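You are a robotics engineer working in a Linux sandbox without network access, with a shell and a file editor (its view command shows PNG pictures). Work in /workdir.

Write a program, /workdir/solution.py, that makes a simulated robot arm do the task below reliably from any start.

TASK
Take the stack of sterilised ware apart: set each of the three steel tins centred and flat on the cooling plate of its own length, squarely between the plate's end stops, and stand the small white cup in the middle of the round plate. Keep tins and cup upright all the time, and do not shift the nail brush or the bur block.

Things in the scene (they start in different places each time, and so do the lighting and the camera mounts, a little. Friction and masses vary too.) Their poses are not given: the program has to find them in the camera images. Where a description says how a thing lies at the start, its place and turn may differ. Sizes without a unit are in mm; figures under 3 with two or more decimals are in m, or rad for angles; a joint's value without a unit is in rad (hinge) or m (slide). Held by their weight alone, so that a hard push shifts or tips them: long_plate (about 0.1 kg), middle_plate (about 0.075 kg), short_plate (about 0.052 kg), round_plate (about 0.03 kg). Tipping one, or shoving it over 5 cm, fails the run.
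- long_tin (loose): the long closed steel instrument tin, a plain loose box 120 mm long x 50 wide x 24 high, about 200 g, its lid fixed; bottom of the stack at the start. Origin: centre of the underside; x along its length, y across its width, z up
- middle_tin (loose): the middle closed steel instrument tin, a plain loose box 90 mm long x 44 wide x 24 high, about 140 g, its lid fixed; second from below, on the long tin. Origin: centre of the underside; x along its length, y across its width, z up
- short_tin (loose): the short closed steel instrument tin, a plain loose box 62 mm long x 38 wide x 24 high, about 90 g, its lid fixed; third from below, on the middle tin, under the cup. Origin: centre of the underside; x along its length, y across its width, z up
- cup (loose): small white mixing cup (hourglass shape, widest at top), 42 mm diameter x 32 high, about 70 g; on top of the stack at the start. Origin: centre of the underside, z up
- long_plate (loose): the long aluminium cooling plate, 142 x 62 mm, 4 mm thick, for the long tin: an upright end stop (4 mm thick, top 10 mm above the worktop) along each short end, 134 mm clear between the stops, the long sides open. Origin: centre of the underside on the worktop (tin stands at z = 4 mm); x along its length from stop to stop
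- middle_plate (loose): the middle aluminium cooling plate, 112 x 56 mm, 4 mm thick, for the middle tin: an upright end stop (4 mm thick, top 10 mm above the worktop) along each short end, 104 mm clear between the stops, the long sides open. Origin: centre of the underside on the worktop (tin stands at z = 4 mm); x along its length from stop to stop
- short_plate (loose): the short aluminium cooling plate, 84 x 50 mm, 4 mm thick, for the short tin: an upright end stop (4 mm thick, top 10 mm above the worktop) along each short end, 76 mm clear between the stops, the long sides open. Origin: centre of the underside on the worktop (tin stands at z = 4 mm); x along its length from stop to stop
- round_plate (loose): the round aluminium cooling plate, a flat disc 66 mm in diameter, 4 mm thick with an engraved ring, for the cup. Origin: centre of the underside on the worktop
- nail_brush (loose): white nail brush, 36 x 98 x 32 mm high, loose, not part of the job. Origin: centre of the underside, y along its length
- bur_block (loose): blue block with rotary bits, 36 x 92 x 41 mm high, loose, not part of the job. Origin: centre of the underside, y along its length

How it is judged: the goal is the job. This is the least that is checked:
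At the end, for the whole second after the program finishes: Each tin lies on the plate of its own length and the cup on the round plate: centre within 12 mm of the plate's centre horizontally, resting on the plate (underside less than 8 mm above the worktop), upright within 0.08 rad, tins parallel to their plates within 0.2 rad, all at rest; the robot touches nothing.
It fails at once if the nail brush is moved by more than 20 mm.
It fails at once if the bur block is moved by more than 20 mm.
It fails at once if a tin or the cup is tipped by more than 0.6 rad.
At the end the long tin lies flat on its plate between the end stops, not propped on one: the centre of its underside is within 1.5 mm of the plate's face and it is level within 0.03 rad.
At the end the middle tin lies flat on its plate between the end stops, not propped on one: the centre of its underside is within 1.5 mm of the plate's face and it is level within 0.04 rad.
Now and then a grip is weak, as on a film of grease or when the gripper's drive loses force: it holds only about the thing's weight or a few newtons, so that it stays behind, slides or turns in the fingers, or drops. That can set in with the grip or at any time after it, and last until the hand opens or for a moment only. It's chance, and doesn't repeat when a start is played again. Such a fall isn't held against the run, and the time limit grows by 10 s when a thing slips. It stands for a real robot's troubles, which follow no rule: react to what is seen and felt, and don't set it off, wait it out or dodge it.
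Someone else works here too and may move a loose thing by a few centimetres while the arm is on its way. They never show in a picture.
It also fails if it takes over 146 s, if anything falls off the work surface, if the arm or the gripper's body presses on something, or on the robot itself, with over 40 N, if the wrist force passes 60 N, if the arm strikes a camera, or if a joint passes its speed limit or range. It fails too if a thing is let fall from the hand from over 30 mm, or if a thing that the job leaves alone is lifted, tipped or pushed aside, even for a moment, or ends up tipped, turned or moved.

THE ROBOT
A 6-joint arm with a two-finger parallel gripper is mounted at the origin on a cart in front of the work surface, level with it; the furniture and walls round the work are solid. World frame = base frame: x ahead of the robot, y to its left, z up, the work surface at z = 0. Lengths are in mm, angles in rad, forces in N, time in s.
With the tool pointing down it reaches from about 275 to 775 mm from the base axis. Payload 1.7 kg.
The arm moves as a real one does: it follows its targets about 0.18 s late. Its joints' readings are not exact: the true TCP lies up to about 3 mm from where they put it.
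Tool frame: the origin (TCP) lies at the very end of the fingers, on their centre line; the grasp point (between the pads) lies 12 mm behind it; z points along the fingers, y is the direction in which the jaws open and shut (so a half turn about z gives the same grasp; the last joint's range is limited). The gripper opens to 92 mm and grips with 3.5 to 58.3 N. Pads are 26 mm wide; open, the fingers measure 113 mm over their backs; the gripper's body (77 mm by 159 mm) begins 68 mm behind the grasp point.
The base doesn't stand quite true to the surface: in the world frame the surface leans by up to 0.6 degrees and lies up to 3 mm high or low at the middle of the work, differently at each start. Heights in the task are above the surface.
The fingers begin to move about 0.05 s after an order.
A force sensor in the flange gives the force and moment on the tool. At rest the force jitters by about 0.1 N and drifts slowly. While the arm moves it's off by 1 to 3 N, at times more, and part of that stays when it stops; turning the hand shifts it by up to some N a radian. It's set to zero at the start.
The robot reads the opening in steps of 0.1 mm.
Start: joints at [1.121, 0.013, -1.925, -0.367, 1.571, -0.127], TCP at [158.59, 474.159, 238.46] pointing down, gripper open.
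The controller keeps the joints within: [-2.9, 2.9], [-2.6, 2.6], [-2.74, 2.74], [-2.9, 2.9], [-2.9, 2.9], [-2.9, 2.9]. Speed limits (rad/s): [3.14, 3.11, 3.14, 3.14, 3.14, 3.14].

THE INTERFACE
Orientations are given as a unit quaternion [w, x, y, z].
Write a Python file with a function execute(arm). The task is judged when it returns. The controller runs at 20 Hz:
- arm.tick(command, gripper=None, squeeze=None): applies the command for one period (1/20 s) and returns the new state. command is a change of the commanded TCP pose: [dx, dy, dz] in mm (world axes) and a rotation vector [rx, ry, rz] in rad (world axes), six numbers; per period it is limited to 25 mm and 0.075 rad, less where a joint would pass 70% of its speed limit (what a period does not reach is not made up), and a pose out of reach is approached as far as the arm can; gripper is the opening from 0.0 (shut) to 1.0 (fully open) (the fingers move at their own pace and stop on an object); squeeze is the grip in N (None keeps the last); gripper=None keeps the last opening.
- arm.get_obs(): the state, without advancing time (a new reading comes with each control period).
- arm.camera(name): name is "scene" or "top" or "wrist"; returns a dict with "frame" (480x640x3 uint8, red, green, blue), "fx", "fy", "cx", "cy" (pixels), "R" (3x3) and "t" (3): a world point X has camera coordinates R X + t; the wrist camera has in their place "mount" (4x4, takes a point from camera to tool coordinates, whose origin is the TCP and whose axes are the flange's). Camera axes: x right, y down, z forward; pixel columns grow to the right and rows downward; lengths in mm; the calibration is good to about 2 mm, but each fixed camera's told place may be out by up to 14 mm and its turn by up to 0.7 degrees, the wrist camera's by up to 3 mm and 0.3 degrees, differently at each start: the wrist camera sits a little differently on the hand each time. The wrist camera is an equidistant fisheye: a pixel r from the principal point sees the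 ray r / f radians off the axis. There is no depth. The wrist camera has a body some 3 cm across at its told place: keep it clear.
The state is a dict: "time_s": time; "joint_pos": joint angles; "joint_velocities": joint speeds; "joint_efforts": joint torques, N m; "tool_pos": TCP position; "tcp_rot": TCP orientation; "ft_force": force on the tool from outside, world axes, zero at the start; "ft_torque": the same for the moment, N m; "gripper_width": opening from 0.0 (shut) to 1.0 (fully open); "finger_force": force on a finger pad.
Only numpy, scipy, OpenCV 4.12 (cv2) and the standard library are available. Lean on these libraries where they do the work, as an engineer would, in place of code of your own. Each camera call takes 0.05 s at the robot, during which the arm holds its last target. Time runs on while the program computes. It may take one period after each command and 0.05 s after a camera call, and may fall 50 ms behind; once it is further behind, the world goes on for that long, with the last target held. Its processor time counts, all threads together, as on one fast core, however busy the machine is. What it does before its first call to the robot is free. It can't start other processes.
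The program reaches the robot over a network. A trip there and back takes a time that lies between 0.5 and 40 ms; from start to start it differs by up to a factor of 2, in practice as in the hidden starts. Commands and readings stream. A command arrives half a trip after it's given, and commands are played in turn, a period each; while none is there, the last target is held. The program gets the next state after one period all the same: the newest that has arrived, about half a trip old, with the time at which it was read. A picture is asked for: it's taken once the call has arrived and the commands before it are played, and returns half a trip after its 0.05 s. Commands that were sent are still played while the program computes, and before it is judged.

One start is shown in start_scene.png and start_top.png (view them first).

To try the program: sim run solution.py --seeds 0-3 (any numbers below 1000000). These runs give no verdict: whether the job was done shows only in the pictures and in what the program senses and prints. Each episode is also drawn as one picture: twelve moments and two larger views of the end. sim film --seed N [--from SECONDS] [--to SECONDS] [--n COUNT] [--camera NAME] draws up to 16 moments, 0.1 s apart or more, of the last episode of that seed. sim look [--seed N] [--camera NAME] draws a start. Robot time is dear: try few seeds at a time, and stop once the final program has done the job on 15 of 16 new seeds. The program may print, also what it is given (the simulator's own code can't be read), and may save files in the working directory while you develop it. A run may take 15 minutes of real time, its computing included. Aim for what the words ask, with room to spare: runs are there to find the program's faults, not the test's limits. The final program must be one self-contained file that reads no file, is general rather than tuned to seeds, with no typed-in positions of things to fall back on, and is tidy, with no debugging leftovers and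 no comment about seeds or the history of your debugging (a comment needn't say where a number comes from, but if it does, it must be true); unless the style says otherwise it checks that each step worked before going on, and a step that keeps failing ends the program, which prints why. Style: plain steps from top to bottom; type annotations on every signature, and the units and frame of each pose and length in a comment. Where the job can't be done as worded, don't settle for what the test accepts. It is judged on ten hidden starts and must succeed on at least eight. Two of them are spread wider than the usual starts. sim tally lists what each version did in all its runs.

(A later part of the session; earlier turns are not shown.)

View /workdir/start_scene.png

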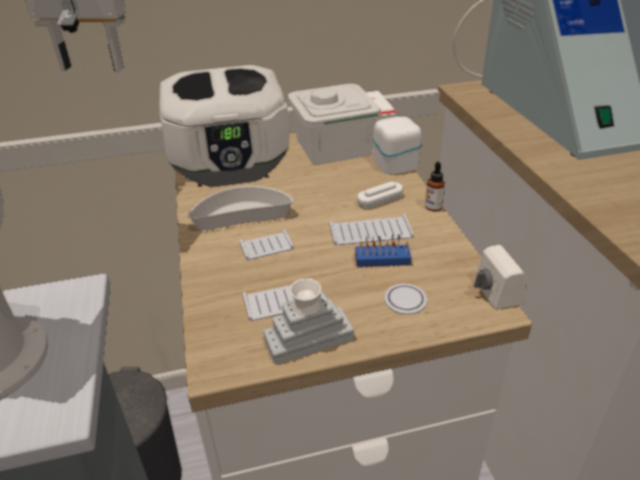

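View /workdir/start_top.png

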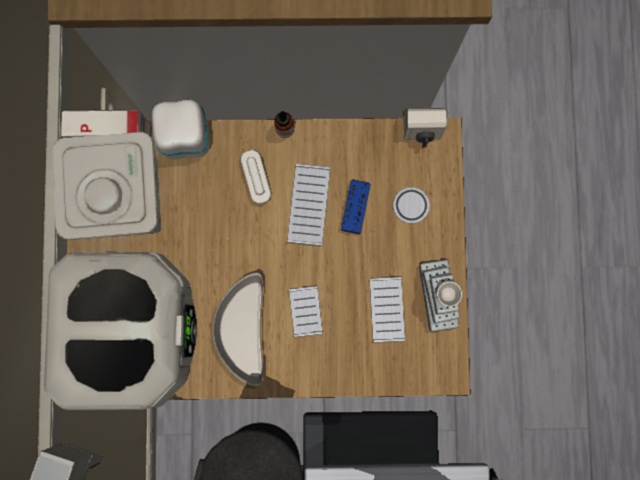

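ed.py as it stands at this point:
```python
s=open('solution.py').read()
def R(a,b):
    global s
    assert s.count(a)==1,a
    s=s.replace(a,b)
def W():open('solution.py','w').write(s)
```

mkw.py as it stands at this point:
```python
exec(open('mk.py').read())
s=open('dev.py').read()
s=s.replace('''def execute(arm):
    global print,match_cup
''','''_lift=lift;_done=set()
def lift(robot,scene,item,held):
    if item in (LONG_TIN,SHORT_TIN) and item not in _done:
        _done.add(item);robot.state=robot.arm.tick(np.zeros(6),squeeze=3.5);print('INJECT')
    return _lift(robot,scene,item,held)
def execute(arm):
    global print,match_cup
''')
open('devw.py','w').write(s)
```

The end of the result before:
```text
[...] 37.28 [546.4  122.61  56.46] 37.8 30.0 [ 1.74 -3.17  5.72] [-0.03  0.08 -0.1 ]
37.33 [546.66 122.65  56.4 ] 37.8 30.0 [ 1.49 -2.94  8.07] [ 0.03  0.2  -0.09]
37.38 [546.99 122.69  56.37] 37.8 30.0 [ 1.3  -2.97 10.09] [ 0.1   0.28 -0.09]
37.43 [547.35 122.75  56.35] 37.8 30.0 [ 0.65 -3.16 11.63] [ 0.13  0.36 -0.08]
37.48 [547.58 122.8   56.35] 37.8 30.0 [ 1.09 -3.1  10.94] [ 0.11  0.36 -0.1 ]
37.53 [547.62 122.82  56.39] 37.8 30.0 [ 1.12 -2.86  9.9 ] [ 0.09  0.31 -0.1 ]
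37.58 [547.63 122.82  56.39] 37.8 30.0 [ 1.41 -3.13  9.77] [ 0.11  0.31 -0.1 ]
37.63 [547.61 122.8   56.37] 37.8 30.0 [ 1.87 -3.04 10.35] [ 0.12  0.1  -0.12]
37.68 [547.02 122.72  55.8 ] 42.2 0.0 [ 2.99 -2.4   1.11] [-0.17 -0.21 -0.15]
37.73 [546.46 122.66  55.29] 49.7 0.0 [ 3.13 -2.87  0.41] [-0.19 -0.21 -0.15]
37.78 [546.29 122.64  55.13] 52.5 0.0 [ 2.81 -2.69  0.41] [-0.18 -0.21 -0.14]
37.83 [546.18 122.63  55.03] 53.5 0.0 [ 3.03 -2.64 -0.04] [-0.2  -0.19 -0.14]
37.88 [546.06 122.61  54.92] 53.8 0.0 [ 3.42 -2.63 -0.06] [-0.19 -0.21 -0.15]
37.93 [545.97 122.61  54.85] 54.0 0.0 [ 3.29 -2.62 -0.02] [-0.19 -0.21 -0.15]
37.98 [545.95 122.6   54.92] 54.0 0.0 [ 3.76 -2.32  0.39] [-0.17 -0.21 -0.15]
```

```bash
cd /workdir && cat > e2.py <<'E'
from ed import *
R('''        robot.back_off()
        robot.settle()
    robot.settle()
''','''        robot.back_off()
        robot.settle()
    if robot.grip_is_weak():  # the fingertips may have slid down onto the support
        robot.back_off()
    robot.settle()
''')
W()
E
python3 e2.py && python3 mkw.py && sim run devw.py --seeds 5
```

```text
seed 5: ran (90.87 s, 4.31 s of it while the program computed)
  peaks (forces smoothed over 0.04 s; joint_speed as a share of its limit): {'wrist_N': 6.59, 'joint_speed': 0.37}
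  printed:
    21.3 [8] cup: 2.6 mm and 0.000 rad from its seat
    26.4 [11] INJECT
    28.1 [11] short tin: the grip has weakened
    47.9 [17] short tin: 1.0 mm and 0.004 rad from its seat
    61.3 [23] middle tin: 1.3 mm and 0.002 rad from its seat
    66.4 [26] INJECT
    68.4 [26] long tin: the grip has weakened
    84.2 [32] long tin: 1.3 mm and 0.004 rad from its seat
    86.3 [33] middle tin: 1.3 mm and 0.002 rad from its seat
    87.4 [34] short tin: 1.1 mm and 0.003 rad from its seat
    89.5 [35] cup: 2.2 mm and 0.000 rad from its seat
    89.5 [35] All four things are on their plates.
    cup scores {3: 0.78, 4: 0.85, 5: 0.7, 6: 0.68, 7: 0.68, 8: 0.95, 35: 0.96}
    log 14143
seed 5 drawn, picture: /workdir/pics/film_67_5.png
1 run
```

```bash
cd /workdir && md5sum solution.py && sim run solution.py --seeds 3000-3007 2>&1 | tee f1.txt
```

```text
96d13ce00f8618a991af305b5f92649e  solution.py
seed 3000: ran (75.74 s, 4.28 s of it while the program computed)
  peaks (forces smoothed over 0.04 s; joint_speed as a share of its limit): {'wrist_N': 8.99, 'joint_speed': 0.32}; upsets: ['round_plate was moved 17 mm at 12.8 s']
  printed:
    round plate: it is not where it was seen
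    cup: 1.0 mm and 0.000 rad from its seat
    short tin: 1.9 mm and 0.001 rad from its seat
    middle tin: 1.5 mm and 0.000 rad from its seat
    long tin: it has slid in the fingers
    long tin: 2.1 mm and 0.002 rad from its seat
    middle tin: 1.5 mm and 0.000 rad from its seat
    short tin: 1.8 mm and 0.002 rad from its seat
    cup: 1.1 mm and 0.000 rad from its seat
    All four things are on their plates.
seed 3001: ran (71.83 s, 4.12 s of it while the program computed)
  peaks (forces smoothed over 0.04 s; joint_speed as a share of its limit): {'wrist_N': 8.95, 'joint_speed': 0.35}
  printed:
    cup: 1.2 mm and 0.000 rad from its seat
    short tin: 1.1 mm and 0.001 rad from its seat
    middle tin: 0.3 mm and 0.002 rad from its seat
    long tin: 1.4 mm and 0.002 rad from its seat
    middle tin: 0.3 mm and 0.001 rad from its seat
    short tin: 1.1 mm and 0.001 rad from its seat
    cup: 1.5 mm and 0.000 rad from its seat
    All four things are on their plates.
seed 3002: ran (75.89 s, 3.97 s of it while the program computed)
  peaks (forces smoothed over 0.04 s; joint_speed as a share of its limit): {'wrist_N': 7.33, 'joint_speed': 0.39}
  printed:
    cup: 1.6 mm and 0.000 rad from its seat
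    short tin: 2.1 mm and 0.000 rad from its seat
    middle tin: 1.3 mm and 0.002 rad from its seat
    long tin: 1.1 mm and 0.005 rad from its seat
    middle tin: 1.3 mm and 0.003 rad from its seat
    short tin: 2.1 mm and 0.000 rad from its seat
    cup: 1.2 mm and 0.000 rad from its seat
    All four things are on their plates.
seed 3003: ran (73.27 s, 4.06 s of it while the program computed)
  peaks (forces smoothed over 0.04 s; joint_speed as a share of its limit): {'wrist_N': 7.03, 'joint_speed': 0.46}
  printed:
    cup: 1.7 mm and 0.000 rad from its seat
    short tin: 1.2 mm and 0.004 rad from its seat
    middle tin: 0.6 mm and 0.004 rad from its seat
    long tin: 0.7 mm and 0.002 rad from its seat
    middle tin: 0.6 mm and 0.003 rad from its seat
    short tin: 1.2 mm and 0.006 rad from its seat
    cup: 1.7 mm and 0.000 rad from its seat
    All four things are on their plates.
seed 3004: ran (73.23 s, 4.07 s of it while the program computed)
  peaks (forces smoothed over 0.04 s; joint_speed as a share of its limit): {'wrist_N': 7.69, 'joint_speed': 0.29}
  printed:
    cup: 1.5 mm and 0.000 rad from its seat
    short tin: 2.0 mm and 0.004 rad from its seat
    middle tin: 1.5 mm and 0.000 rad from its seat
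    long tin: 1.7 mm and 0.002 rad from its seat
    middle tin: 1.5 mm and 0.000 rad from its seat
    short tin: 2.0 mm and 0.003 rad from its seat
    cup: 1.5 mm and 0.000 rad from its seat
    All four things are on their plates.
seed 3005: ran (74.53 s, 4.0 s of it while the program computed)
  peaks (forces smoothed over 0.04 s; joint_speed as a share of its limit): {'wrist_N': 7.16, 'joint_speed': 0.27}; upsets: ['round_plate was moved 35 mm at 6.8 s']
  printed:
    round plate: it is not where it was seen
    cup: 1.8 mm and 0.000 rad from its seat
    short tin: 1.2 mm and 0.004 rad from its seat
    middle tin: 1.0 mm and 0.001 rad from its seat
    long tin: 1.2 mm and 0.001 rad from its seat
    middle tin: 1.0 mm and 0.001 rad from its seat
    short tin: 1.2 mm and 0.003 rad from its seat
    cup: 1.7 mm and 0.000 rad from its seat
    All four things are on their plates.
seed 3006: ran (82.97 s, 4.28 s of it while the program computed)
  peaks (forces smoothed over 0.04 s; joint_speed as a share of its limit): {'wrist_N': 8.77, 'joint_speed': 0.37}; upsets: ['round_plate was moved 27 mm at 7.2 s']
  printed:
    round plate: it is not where it was seen
    cup: 0.9 mm and 0.000 rad from its seat
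    short tin: the grip has weakened
    short tin: 1.4 mm and 0.002 rad from its seat
    middle tin: 1.3 mm and 0.003 rad from its seat
    long tin: 1.3 mm and 0.002 rad from its seat
    middle tin: 1.2 mm and 0.003 rad from its seat
    short tin: 1.4 mm and 0.001 rad from its seat
    cup: 0.8 mm and 0.000 rad from its seat
    All four things are on their plates.
seed 3007: ran (72.92 s, 4.28 s of it while the program computed)
  peaks (forces smoothed over 0.04 s; joint_speed as a share of its limit): {'wrist_N': 8.51, 'joint_speed': 0.45}; upsets: ['round_plate was moved 22 mm at 7.4 s']
  printed:
    cup: 1.1 mm and 0.000 rad from its seat
    short tin: 1.2 mm and 0.008 rad from its seat
    middle tin: 1.3 mm and 0.005 rad from its seat
    long tin: 1.4 mm and 0.002 rad from its seat
    middle tin: 1.4 mm and 0.005 rad from its seat
    short tin: 1.2 mm and 0.006 rad from its seat
    cup: 0.9 mm and 0.000 rad from its seat
    All four things are on their plates.
seed 3000 drawn, picture: /workdir/pics/film_75_3000.png
seed 3001 drawn, picture: /workdir/pics/film_75_3001.png
seed 3002 drawn, picture: /workdir/pics/film_75_3002.png
seed 3003 drawn, picture: /workdir/pics/film_75_3003.png
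seed 3004 drawn, picture: /workdir/pics/film_75_3004.png
seed 3005 drawn, picture: /workdir/pics/film_75_3005.png
seed 3006 drawn, picture: /workdir/pics/film_75_3006.png
seed 3007 drawn, picture: /workdir/pics/film_75_3007.png
8 run
```

```bash
cd /workdir && sim run solution.py --seeds 3008-3015 2>&1 | tee f2.txt
```

View /workdir/pics/film_75_3000.png

```text
seed 3008: ran (70.63 s, 4.31 s of it while the program computed)
  peaks (forces smoothed over 0.04 s; joint_speed as a share of its limit): {'wrist_N': 8.23, 'joint_speed': 0.27}; upsets: ['round_plate was moved 26 mm at 12.9 s']
  printed:
    cup: 1.6 mm and 0.000 rad from its seat
    short tin: 1.2 mm and 0.005 rad from its seat
    middle tin: 1.1 mm and 0.003 rad from its seat
    long tin: 1.5 mm and 0.001 rad from its seat
    middle tin: 1.1 mm and 0.003 rad from its seat
    short tin: 1.2 mm and 0.004 rad from its seat
    cup: 1.6 mm and 0.000 rad from its seat
    All four things are on their plates.
seed 3009: ran (74.73 s, 4.17 s of it while the program computed)
  peaks (forces smoothed over 0.04 s; joint_speed as a share of its limit): {'wrist_N': 6.7, 'joint_speed': 0.28}; upsets: ['round_plate was moved 21 mm at 13.2 s']
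  printed:
    cup: 1.7 mm and 0.000 rad from its seat
    short tin: 0.9 mm and 0.005 rad from its seat
    middle tin: 0.6 mm and 0.004 rad from its seat
    long tin: 1.7 mm and 0.002 rad from its seat
    middle tin: 0.6 mm and 0.003 rad from its seat
    short tin: 0.9 mm and 0.005 rad from its seat
    cup: 1.4 mm and 0.000 rad from its seat
    All four things are on their plates.
seed 3010: ran (72.19 s, 4.33 s of it while the program computed)
  peaks (forces smoothed over 0.04 s; joint_speed as a share of its limit): {'wrist_N': 8.14, 'joint_speed': 0.34}; upsets: ['round_plate was moved 18 mm at 6.7 s']
  printed:
    cup: 0.6 mm and 0.000 rad from its seat
    short tin: 1.6 mm and 0.001 rad from its seat
    middle tin: 0.7 mm and 0.003 rad from its seat
    long tin: 0.8 mm and 0.001 rad from its seat
    middle tin: 0.7 mm and 0.003 rad from its seat
    short tin: 1.5 mm and 0.002 rad from its seat
    cup: 0.8 mm and 0.000 rad from its seat
    All four things are on their plates.
seed 3011: ran (53.21 s, 4.08 s of it while the program computed)
  peaks (forces smoothed over 0.04 s; joint_speed as a share of its limit): {'wrist_N': 3.27, 'joint_speed': 0.36}; upsets: ['round_plate was moved 27 mm at 7.3 s']
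  printed:
    round plate: it is not where it was seen
    cup: 0.8 mm and 0.000 rad from its seat
    short tin: it is not where it was seen
    short tin: it is not where it was seen
    short tin: it is not where it was seen
    short tin: it is not where it was seen
    short tin: it is not where it was seen
    short tin: it is not where it was seen
    Stopped: the short tin could not be set on its plate: it is not where it was seen.
seed 3012: ran (73.1 s, 4.19 s of it while the program computed)
  peaks (forces smoothed over 0.04 s; joint_speed as a share of its limit): {'wrist_N': 6.51, 'joint_speed': 0.27}
  printed:
    cup: 0.6 mm and 0.000 rad from its seat
    short tin: 1.1 mm and 0.008 rad from its seat
    middle tin: 1.2 mm and 0.007 rad from its seat
    long tin: 1.7 mm and 0.003 rad from its seat
    middle tin: 1.2 mm and 0.006 rad from its seat
    short tin: 1.1 mm and 0.008 rad from its seat
    cup: 0.6 mm and 0.000 rad from its seat
    All four things are on their plates.
seed 3013: ran (68.68 s, 4.28 s of it while the program computed)
  peaks (forces smoothed over 0.04 s; joint_speed as a share of its limit): {'wrist_N': 6.56, 'joint_speed': 0.25}
  printed:
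    cup: 0.4 mm and 0.000 rad from its seat
    short tin: 1.2 mm and 0.001 rad from its seat
    middle tin: 0.9 mm and 0.001 rad from its seat
    long tin: 1.0 mm and 0.001 rad from its seat
    middle tin: 0.8 mm and 0.001 rad from its seat
    short tin: 1.1 mm and 0.002 rad from its seat
    cup: 0.6 mm and 0.000 rad from its seat
    All four things are on their plates.
seed 3014: ran (86.46 s, 4.42 s of it while the program computed)
  peaks (forces smoothed over 0.04 s; joint_speed as a share of its limit): {'wrist_N': 9.17, 'joint_speed': 0.3}; upsets: ['round_plate was moved 22 mm at 9.4 s']
  printed:
    round plate: it is not where it was seen
    cup: 2.0 mm and 0.000 rad from its seat
    short tin: 1.1 mm and 0.005 rad from its seat
    middle tin: the grip has weakened
    middle tin: 1.4 mm and 0.003 rad from its seat
    long tin: 1.0 mm and 0.002 rad from its seat
    middle tin: 1.4 mm and 0.004 rad from its seat
    short tin: 1.1 mm and 0.004 rad from its seat
    cup: 1.8 mm and 0.000 rad from its seat
    All four things are on their plates.
seed 3015: ran (75.71 s, 4.44 s of it while the program computed)
  peaks (forces smoothed over 0.04 s; joint_speed as a share of its limit): {'wrist_N': 4.93, 'joint_speed': 0.28}; upsets: ['round_plate was moved 17 mm at 6.4 s']
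  printed:
    round plate: it is not where it was seen
    cup: 0.6 mm and 0.000 rad from its seat
    short tin: 1.5 mm and 0.003 rad from its seat
    middle tin: 1.4 mm and 0.000 rad from its seat
    long tin: 1.2 mm and 0.001 rad from its seat
    middle tin: 1.4 mm and 0.001 rad from its seat
    short tin: 1.4 mm and 0.004 rad from its seat
    cup: 0.8 mm and 0.000 rad from its seat
    All four things are on their plates.
seed 3008 drawn, picture: /workdir/pics/film_83_3008.png
seed 3009 drawn, picture: /workdir/pics/film_83_3009.png
seed 3010 drawn, picture: /workdir/pics/film_83_3010.png
seed 3011 drawn, picture: /workdir/pics/film_83_3011.png
seed 3012 drawn, picture: /workdir/pics/film_83_3012.png
seed 3013 drawn, picture: /workdir/pics/film_83_3013.png
seed 3014 drawn, picture: /workdir/pics/film_83_3014.png
seed 3015 drawn, picture: /workdir/pics/film_83_3015.png
8 run
```

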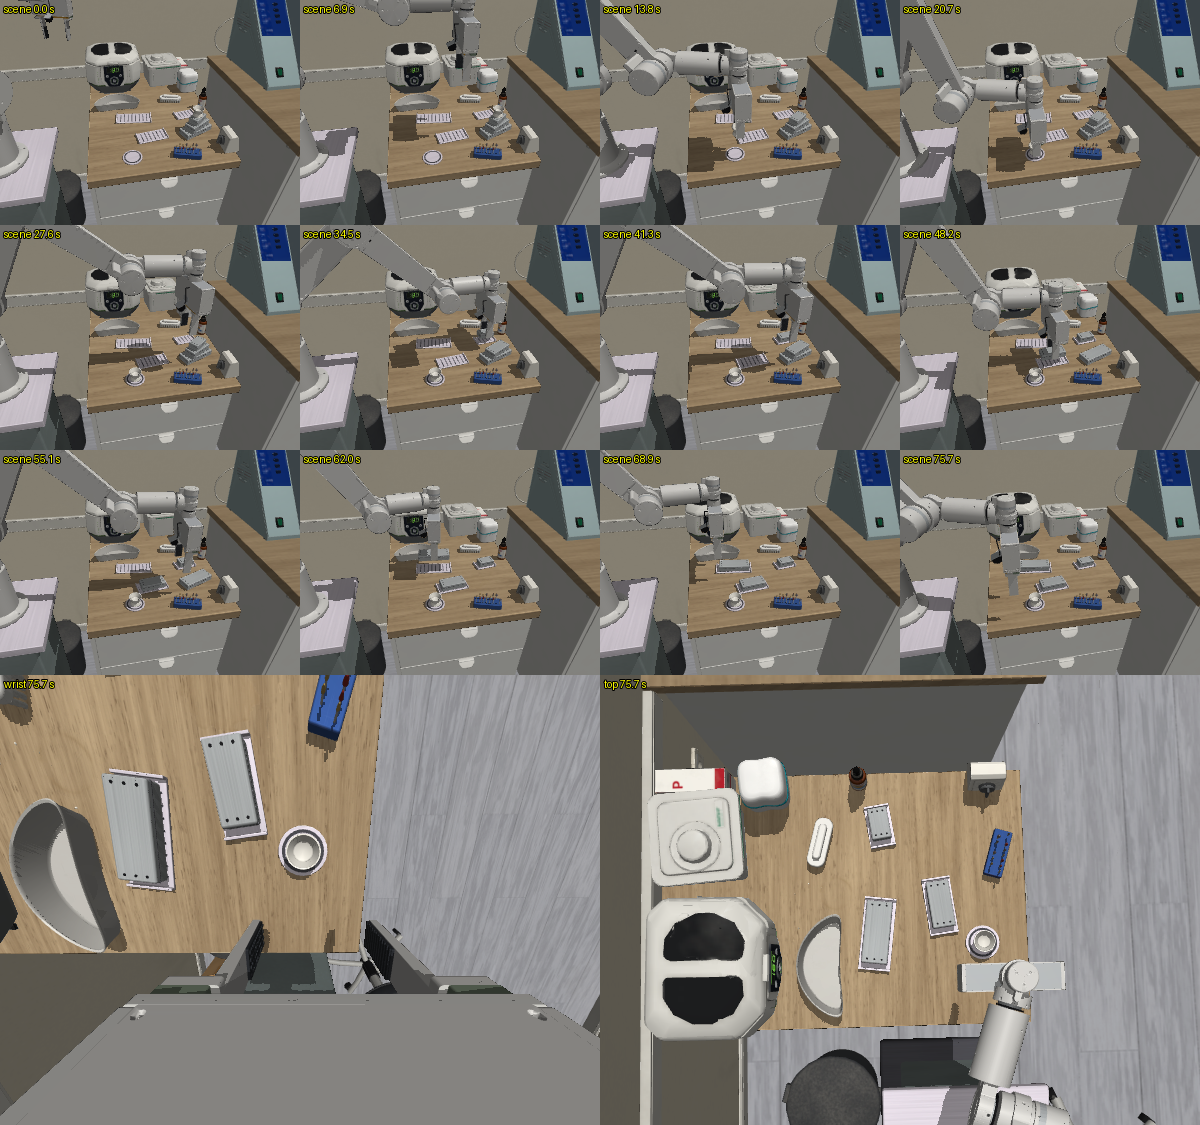

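```bash
cd /workdir && sim film --seed 3011 --from 24 --to 31.5 --n 4 --camera wrist; sim tally; md5sum solution.py; python3 - <<'E'
import cv2,numpy as np,glob
ims=[]
for s in range(3000,3016):
    im=cv2.imread(glob.glob(f'pics/film_*_{s}.png')[0])[675:,600:][70:380,100:460]
    im=cv2.resize(im,None,fx=1.2,fy=1.2,interpolation=cv2.INTER_CUBIC)
    cv2.putText(im,str(s),(5,20),0,.7,(0,255,255),2);ims.append(im)
cv2.imwrite('ends.png',np.vstack([np.hstack(ims[i:i+4]) for i in range(0,16,4)]))
E
```

View /workdir/ends.png

```text
picture: /workdir/pics/part_6_3011.png
versions 1-11: 34 runs
version 12, solution.py: 8 runs, on seeds 1000-1007; peak wrist force 53 N, highest fall 37 mm, largest shift of a thing to be left alone 0 mm
version 13, p3.py: 1 runs, on seeds 0; peak wrist force 25 N, highest fall 0 mm, largest shift of a thing to be left alone 0 mm
version 14, dev.py: 1 runs, on seeds 1002; peak wrist force 25 N, highest fall 1 mm, largest shift of a thing to be left alone 0 mm
version 15, dev.py: 5 runs, on seeds 103,152,297,1002-1003; peak wrist force 28 N, highest fall 0 mm, largest shift of a thing to be left alone 0 mm
version 16, solution.py: 9 runs, on seeds 1003,2000-2007; peak wrist force 20 N, highest fall 0 mm, largest shift of a thing to be left alone 0 mm
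version 17, dev.py: 1 runs, on seeds 1003; peak wrist force 20 N, highest fall 0 mm, largest shift of a thing to be left alone 0 mm
version 18, dev.py: 2 runs, on seeds 1002-1003; peak wrist force 17 N, highest fall 0 mm, largest shift of a thing to be left alone 0 mm
version 19, p3.py: 1 runs, on seeds 0; peak wrist force 20 N, highest fall 0 mm, largest shift of a thing to be left alone 0 mm
version 20, solution.py: 3 runs, on seeds 5,297,1002; peak wrist force 18 N, highest fall 0 mm, largest shift of a thing to be left alone 0 mm
version 21, devw.py: 1 runs, on seeds 5; peak wrist force 17 N, highest fall 0 mm, largest shift of a thing to be left alone 0 mm
version 22, devw.py: 1 runs, on seeds 5; peak wrist force 7 N, highest fall 0 mm, largest shift of a thing to be left alone 0 mm
version 23, solution.py as it stands: 16 runs, on seeds 3000-3015; peak wrist force 9 N, highest fall 0 mm, largest shift of a thing to be left alone 0 mm
96d13ce00f8618a991af305b5f92649e  solution.py
```

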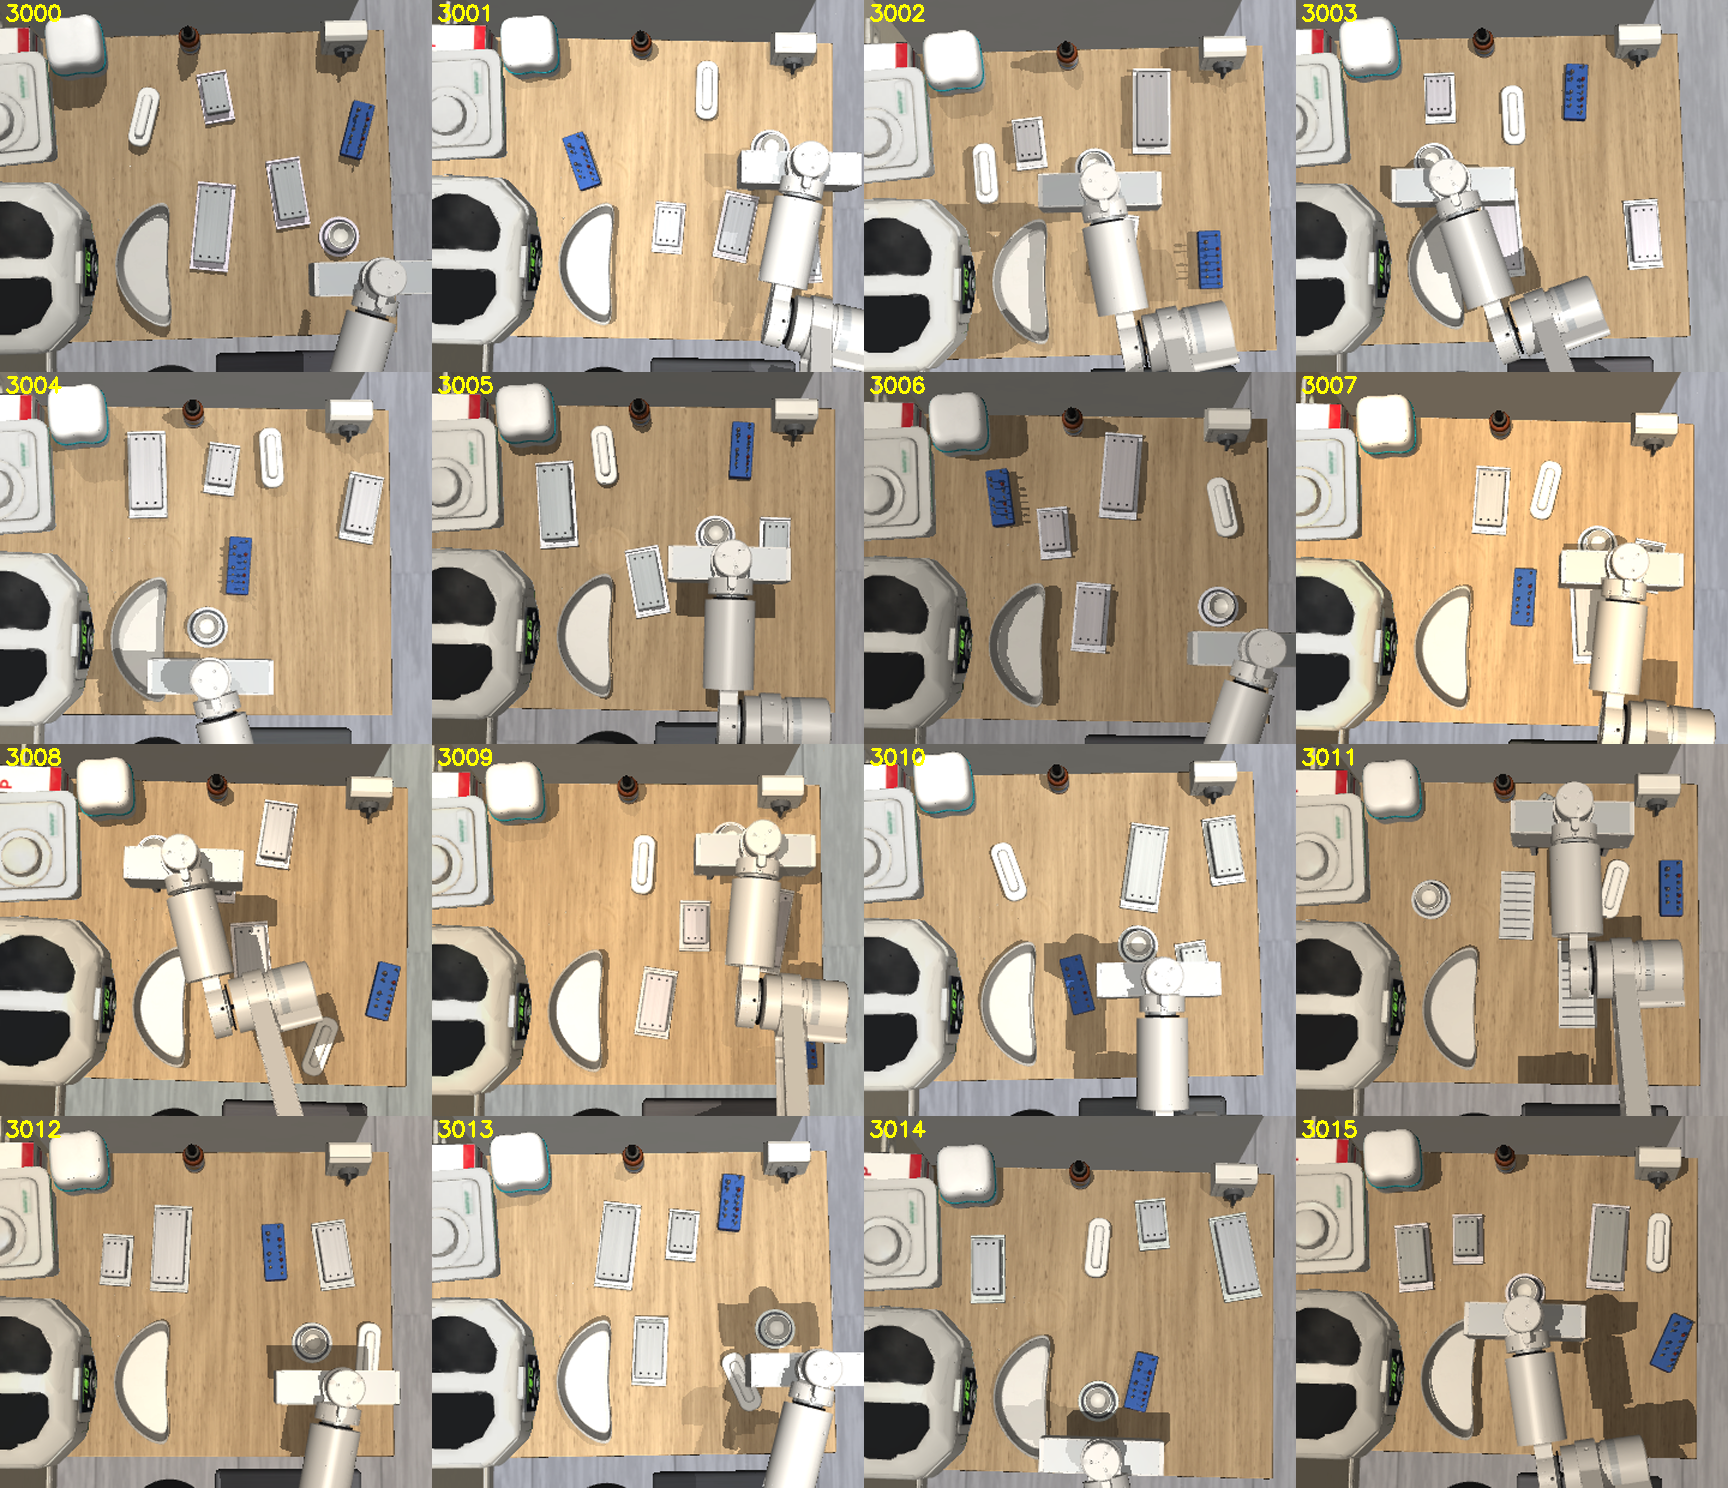

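View /workdir/pics/film_83_3011.png

View /workdir/pics/part_6_3011.png

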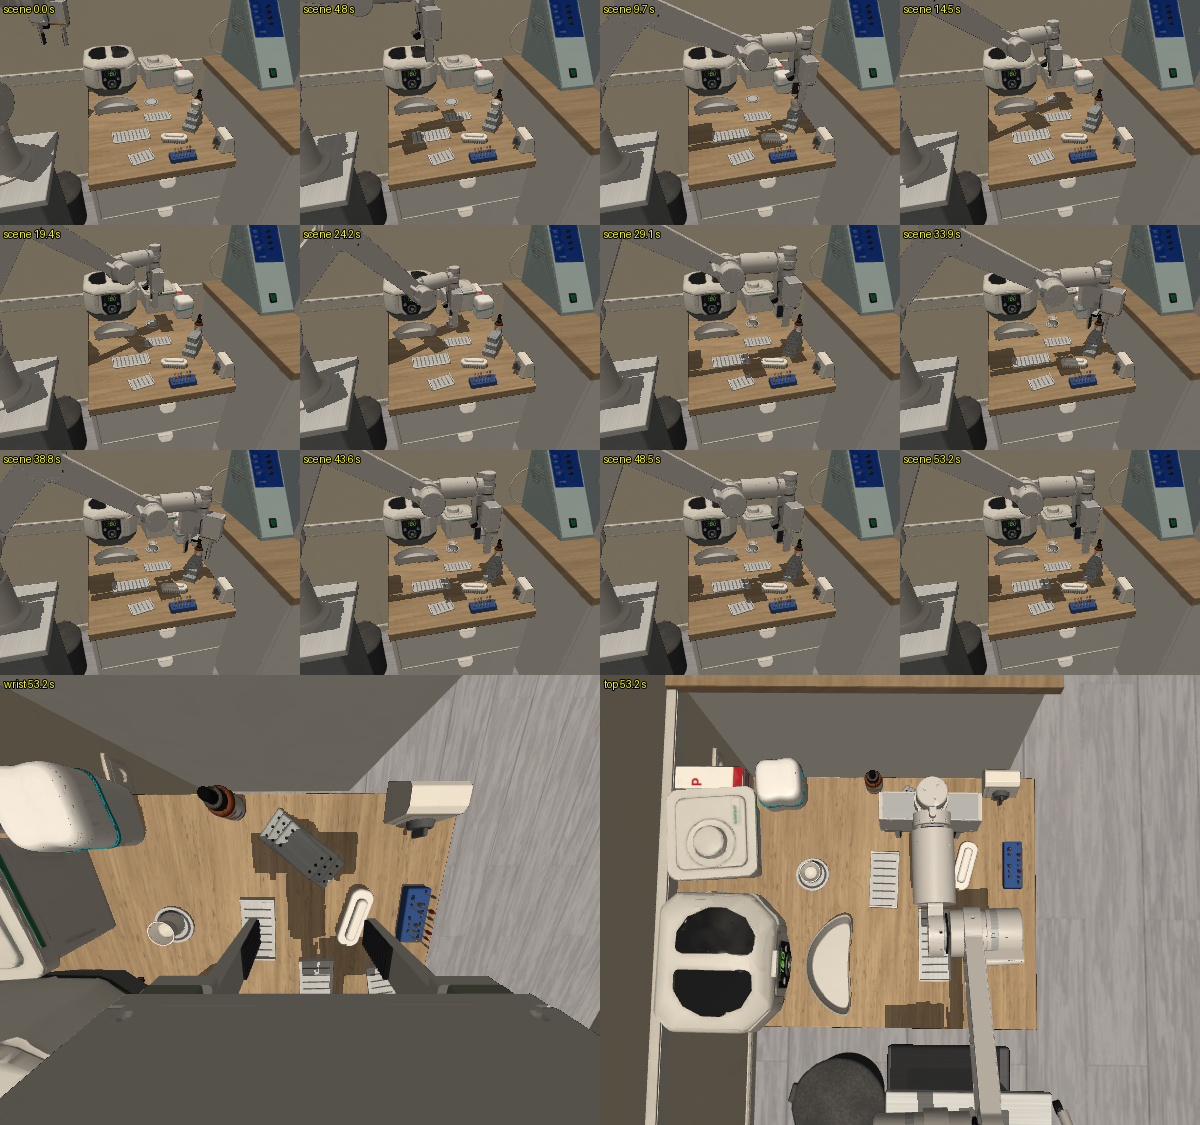

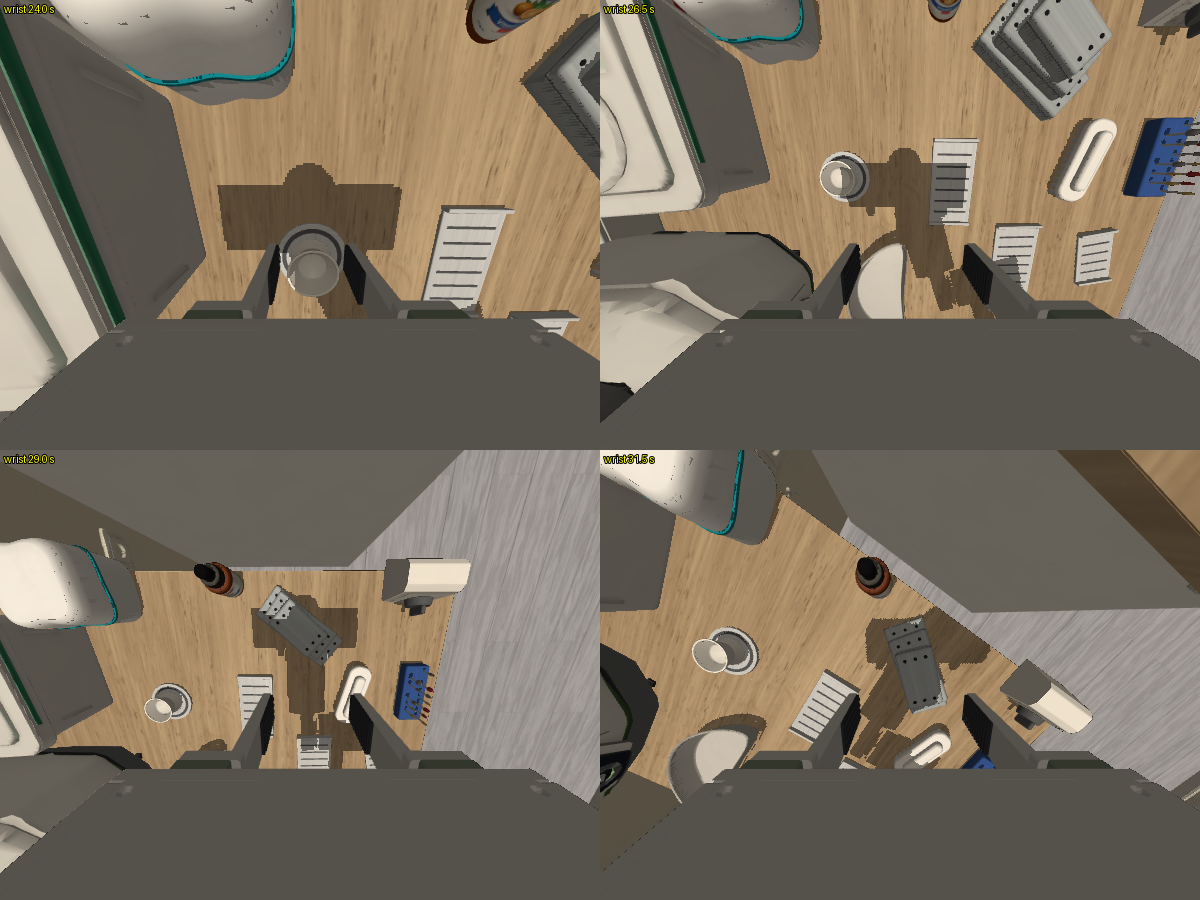

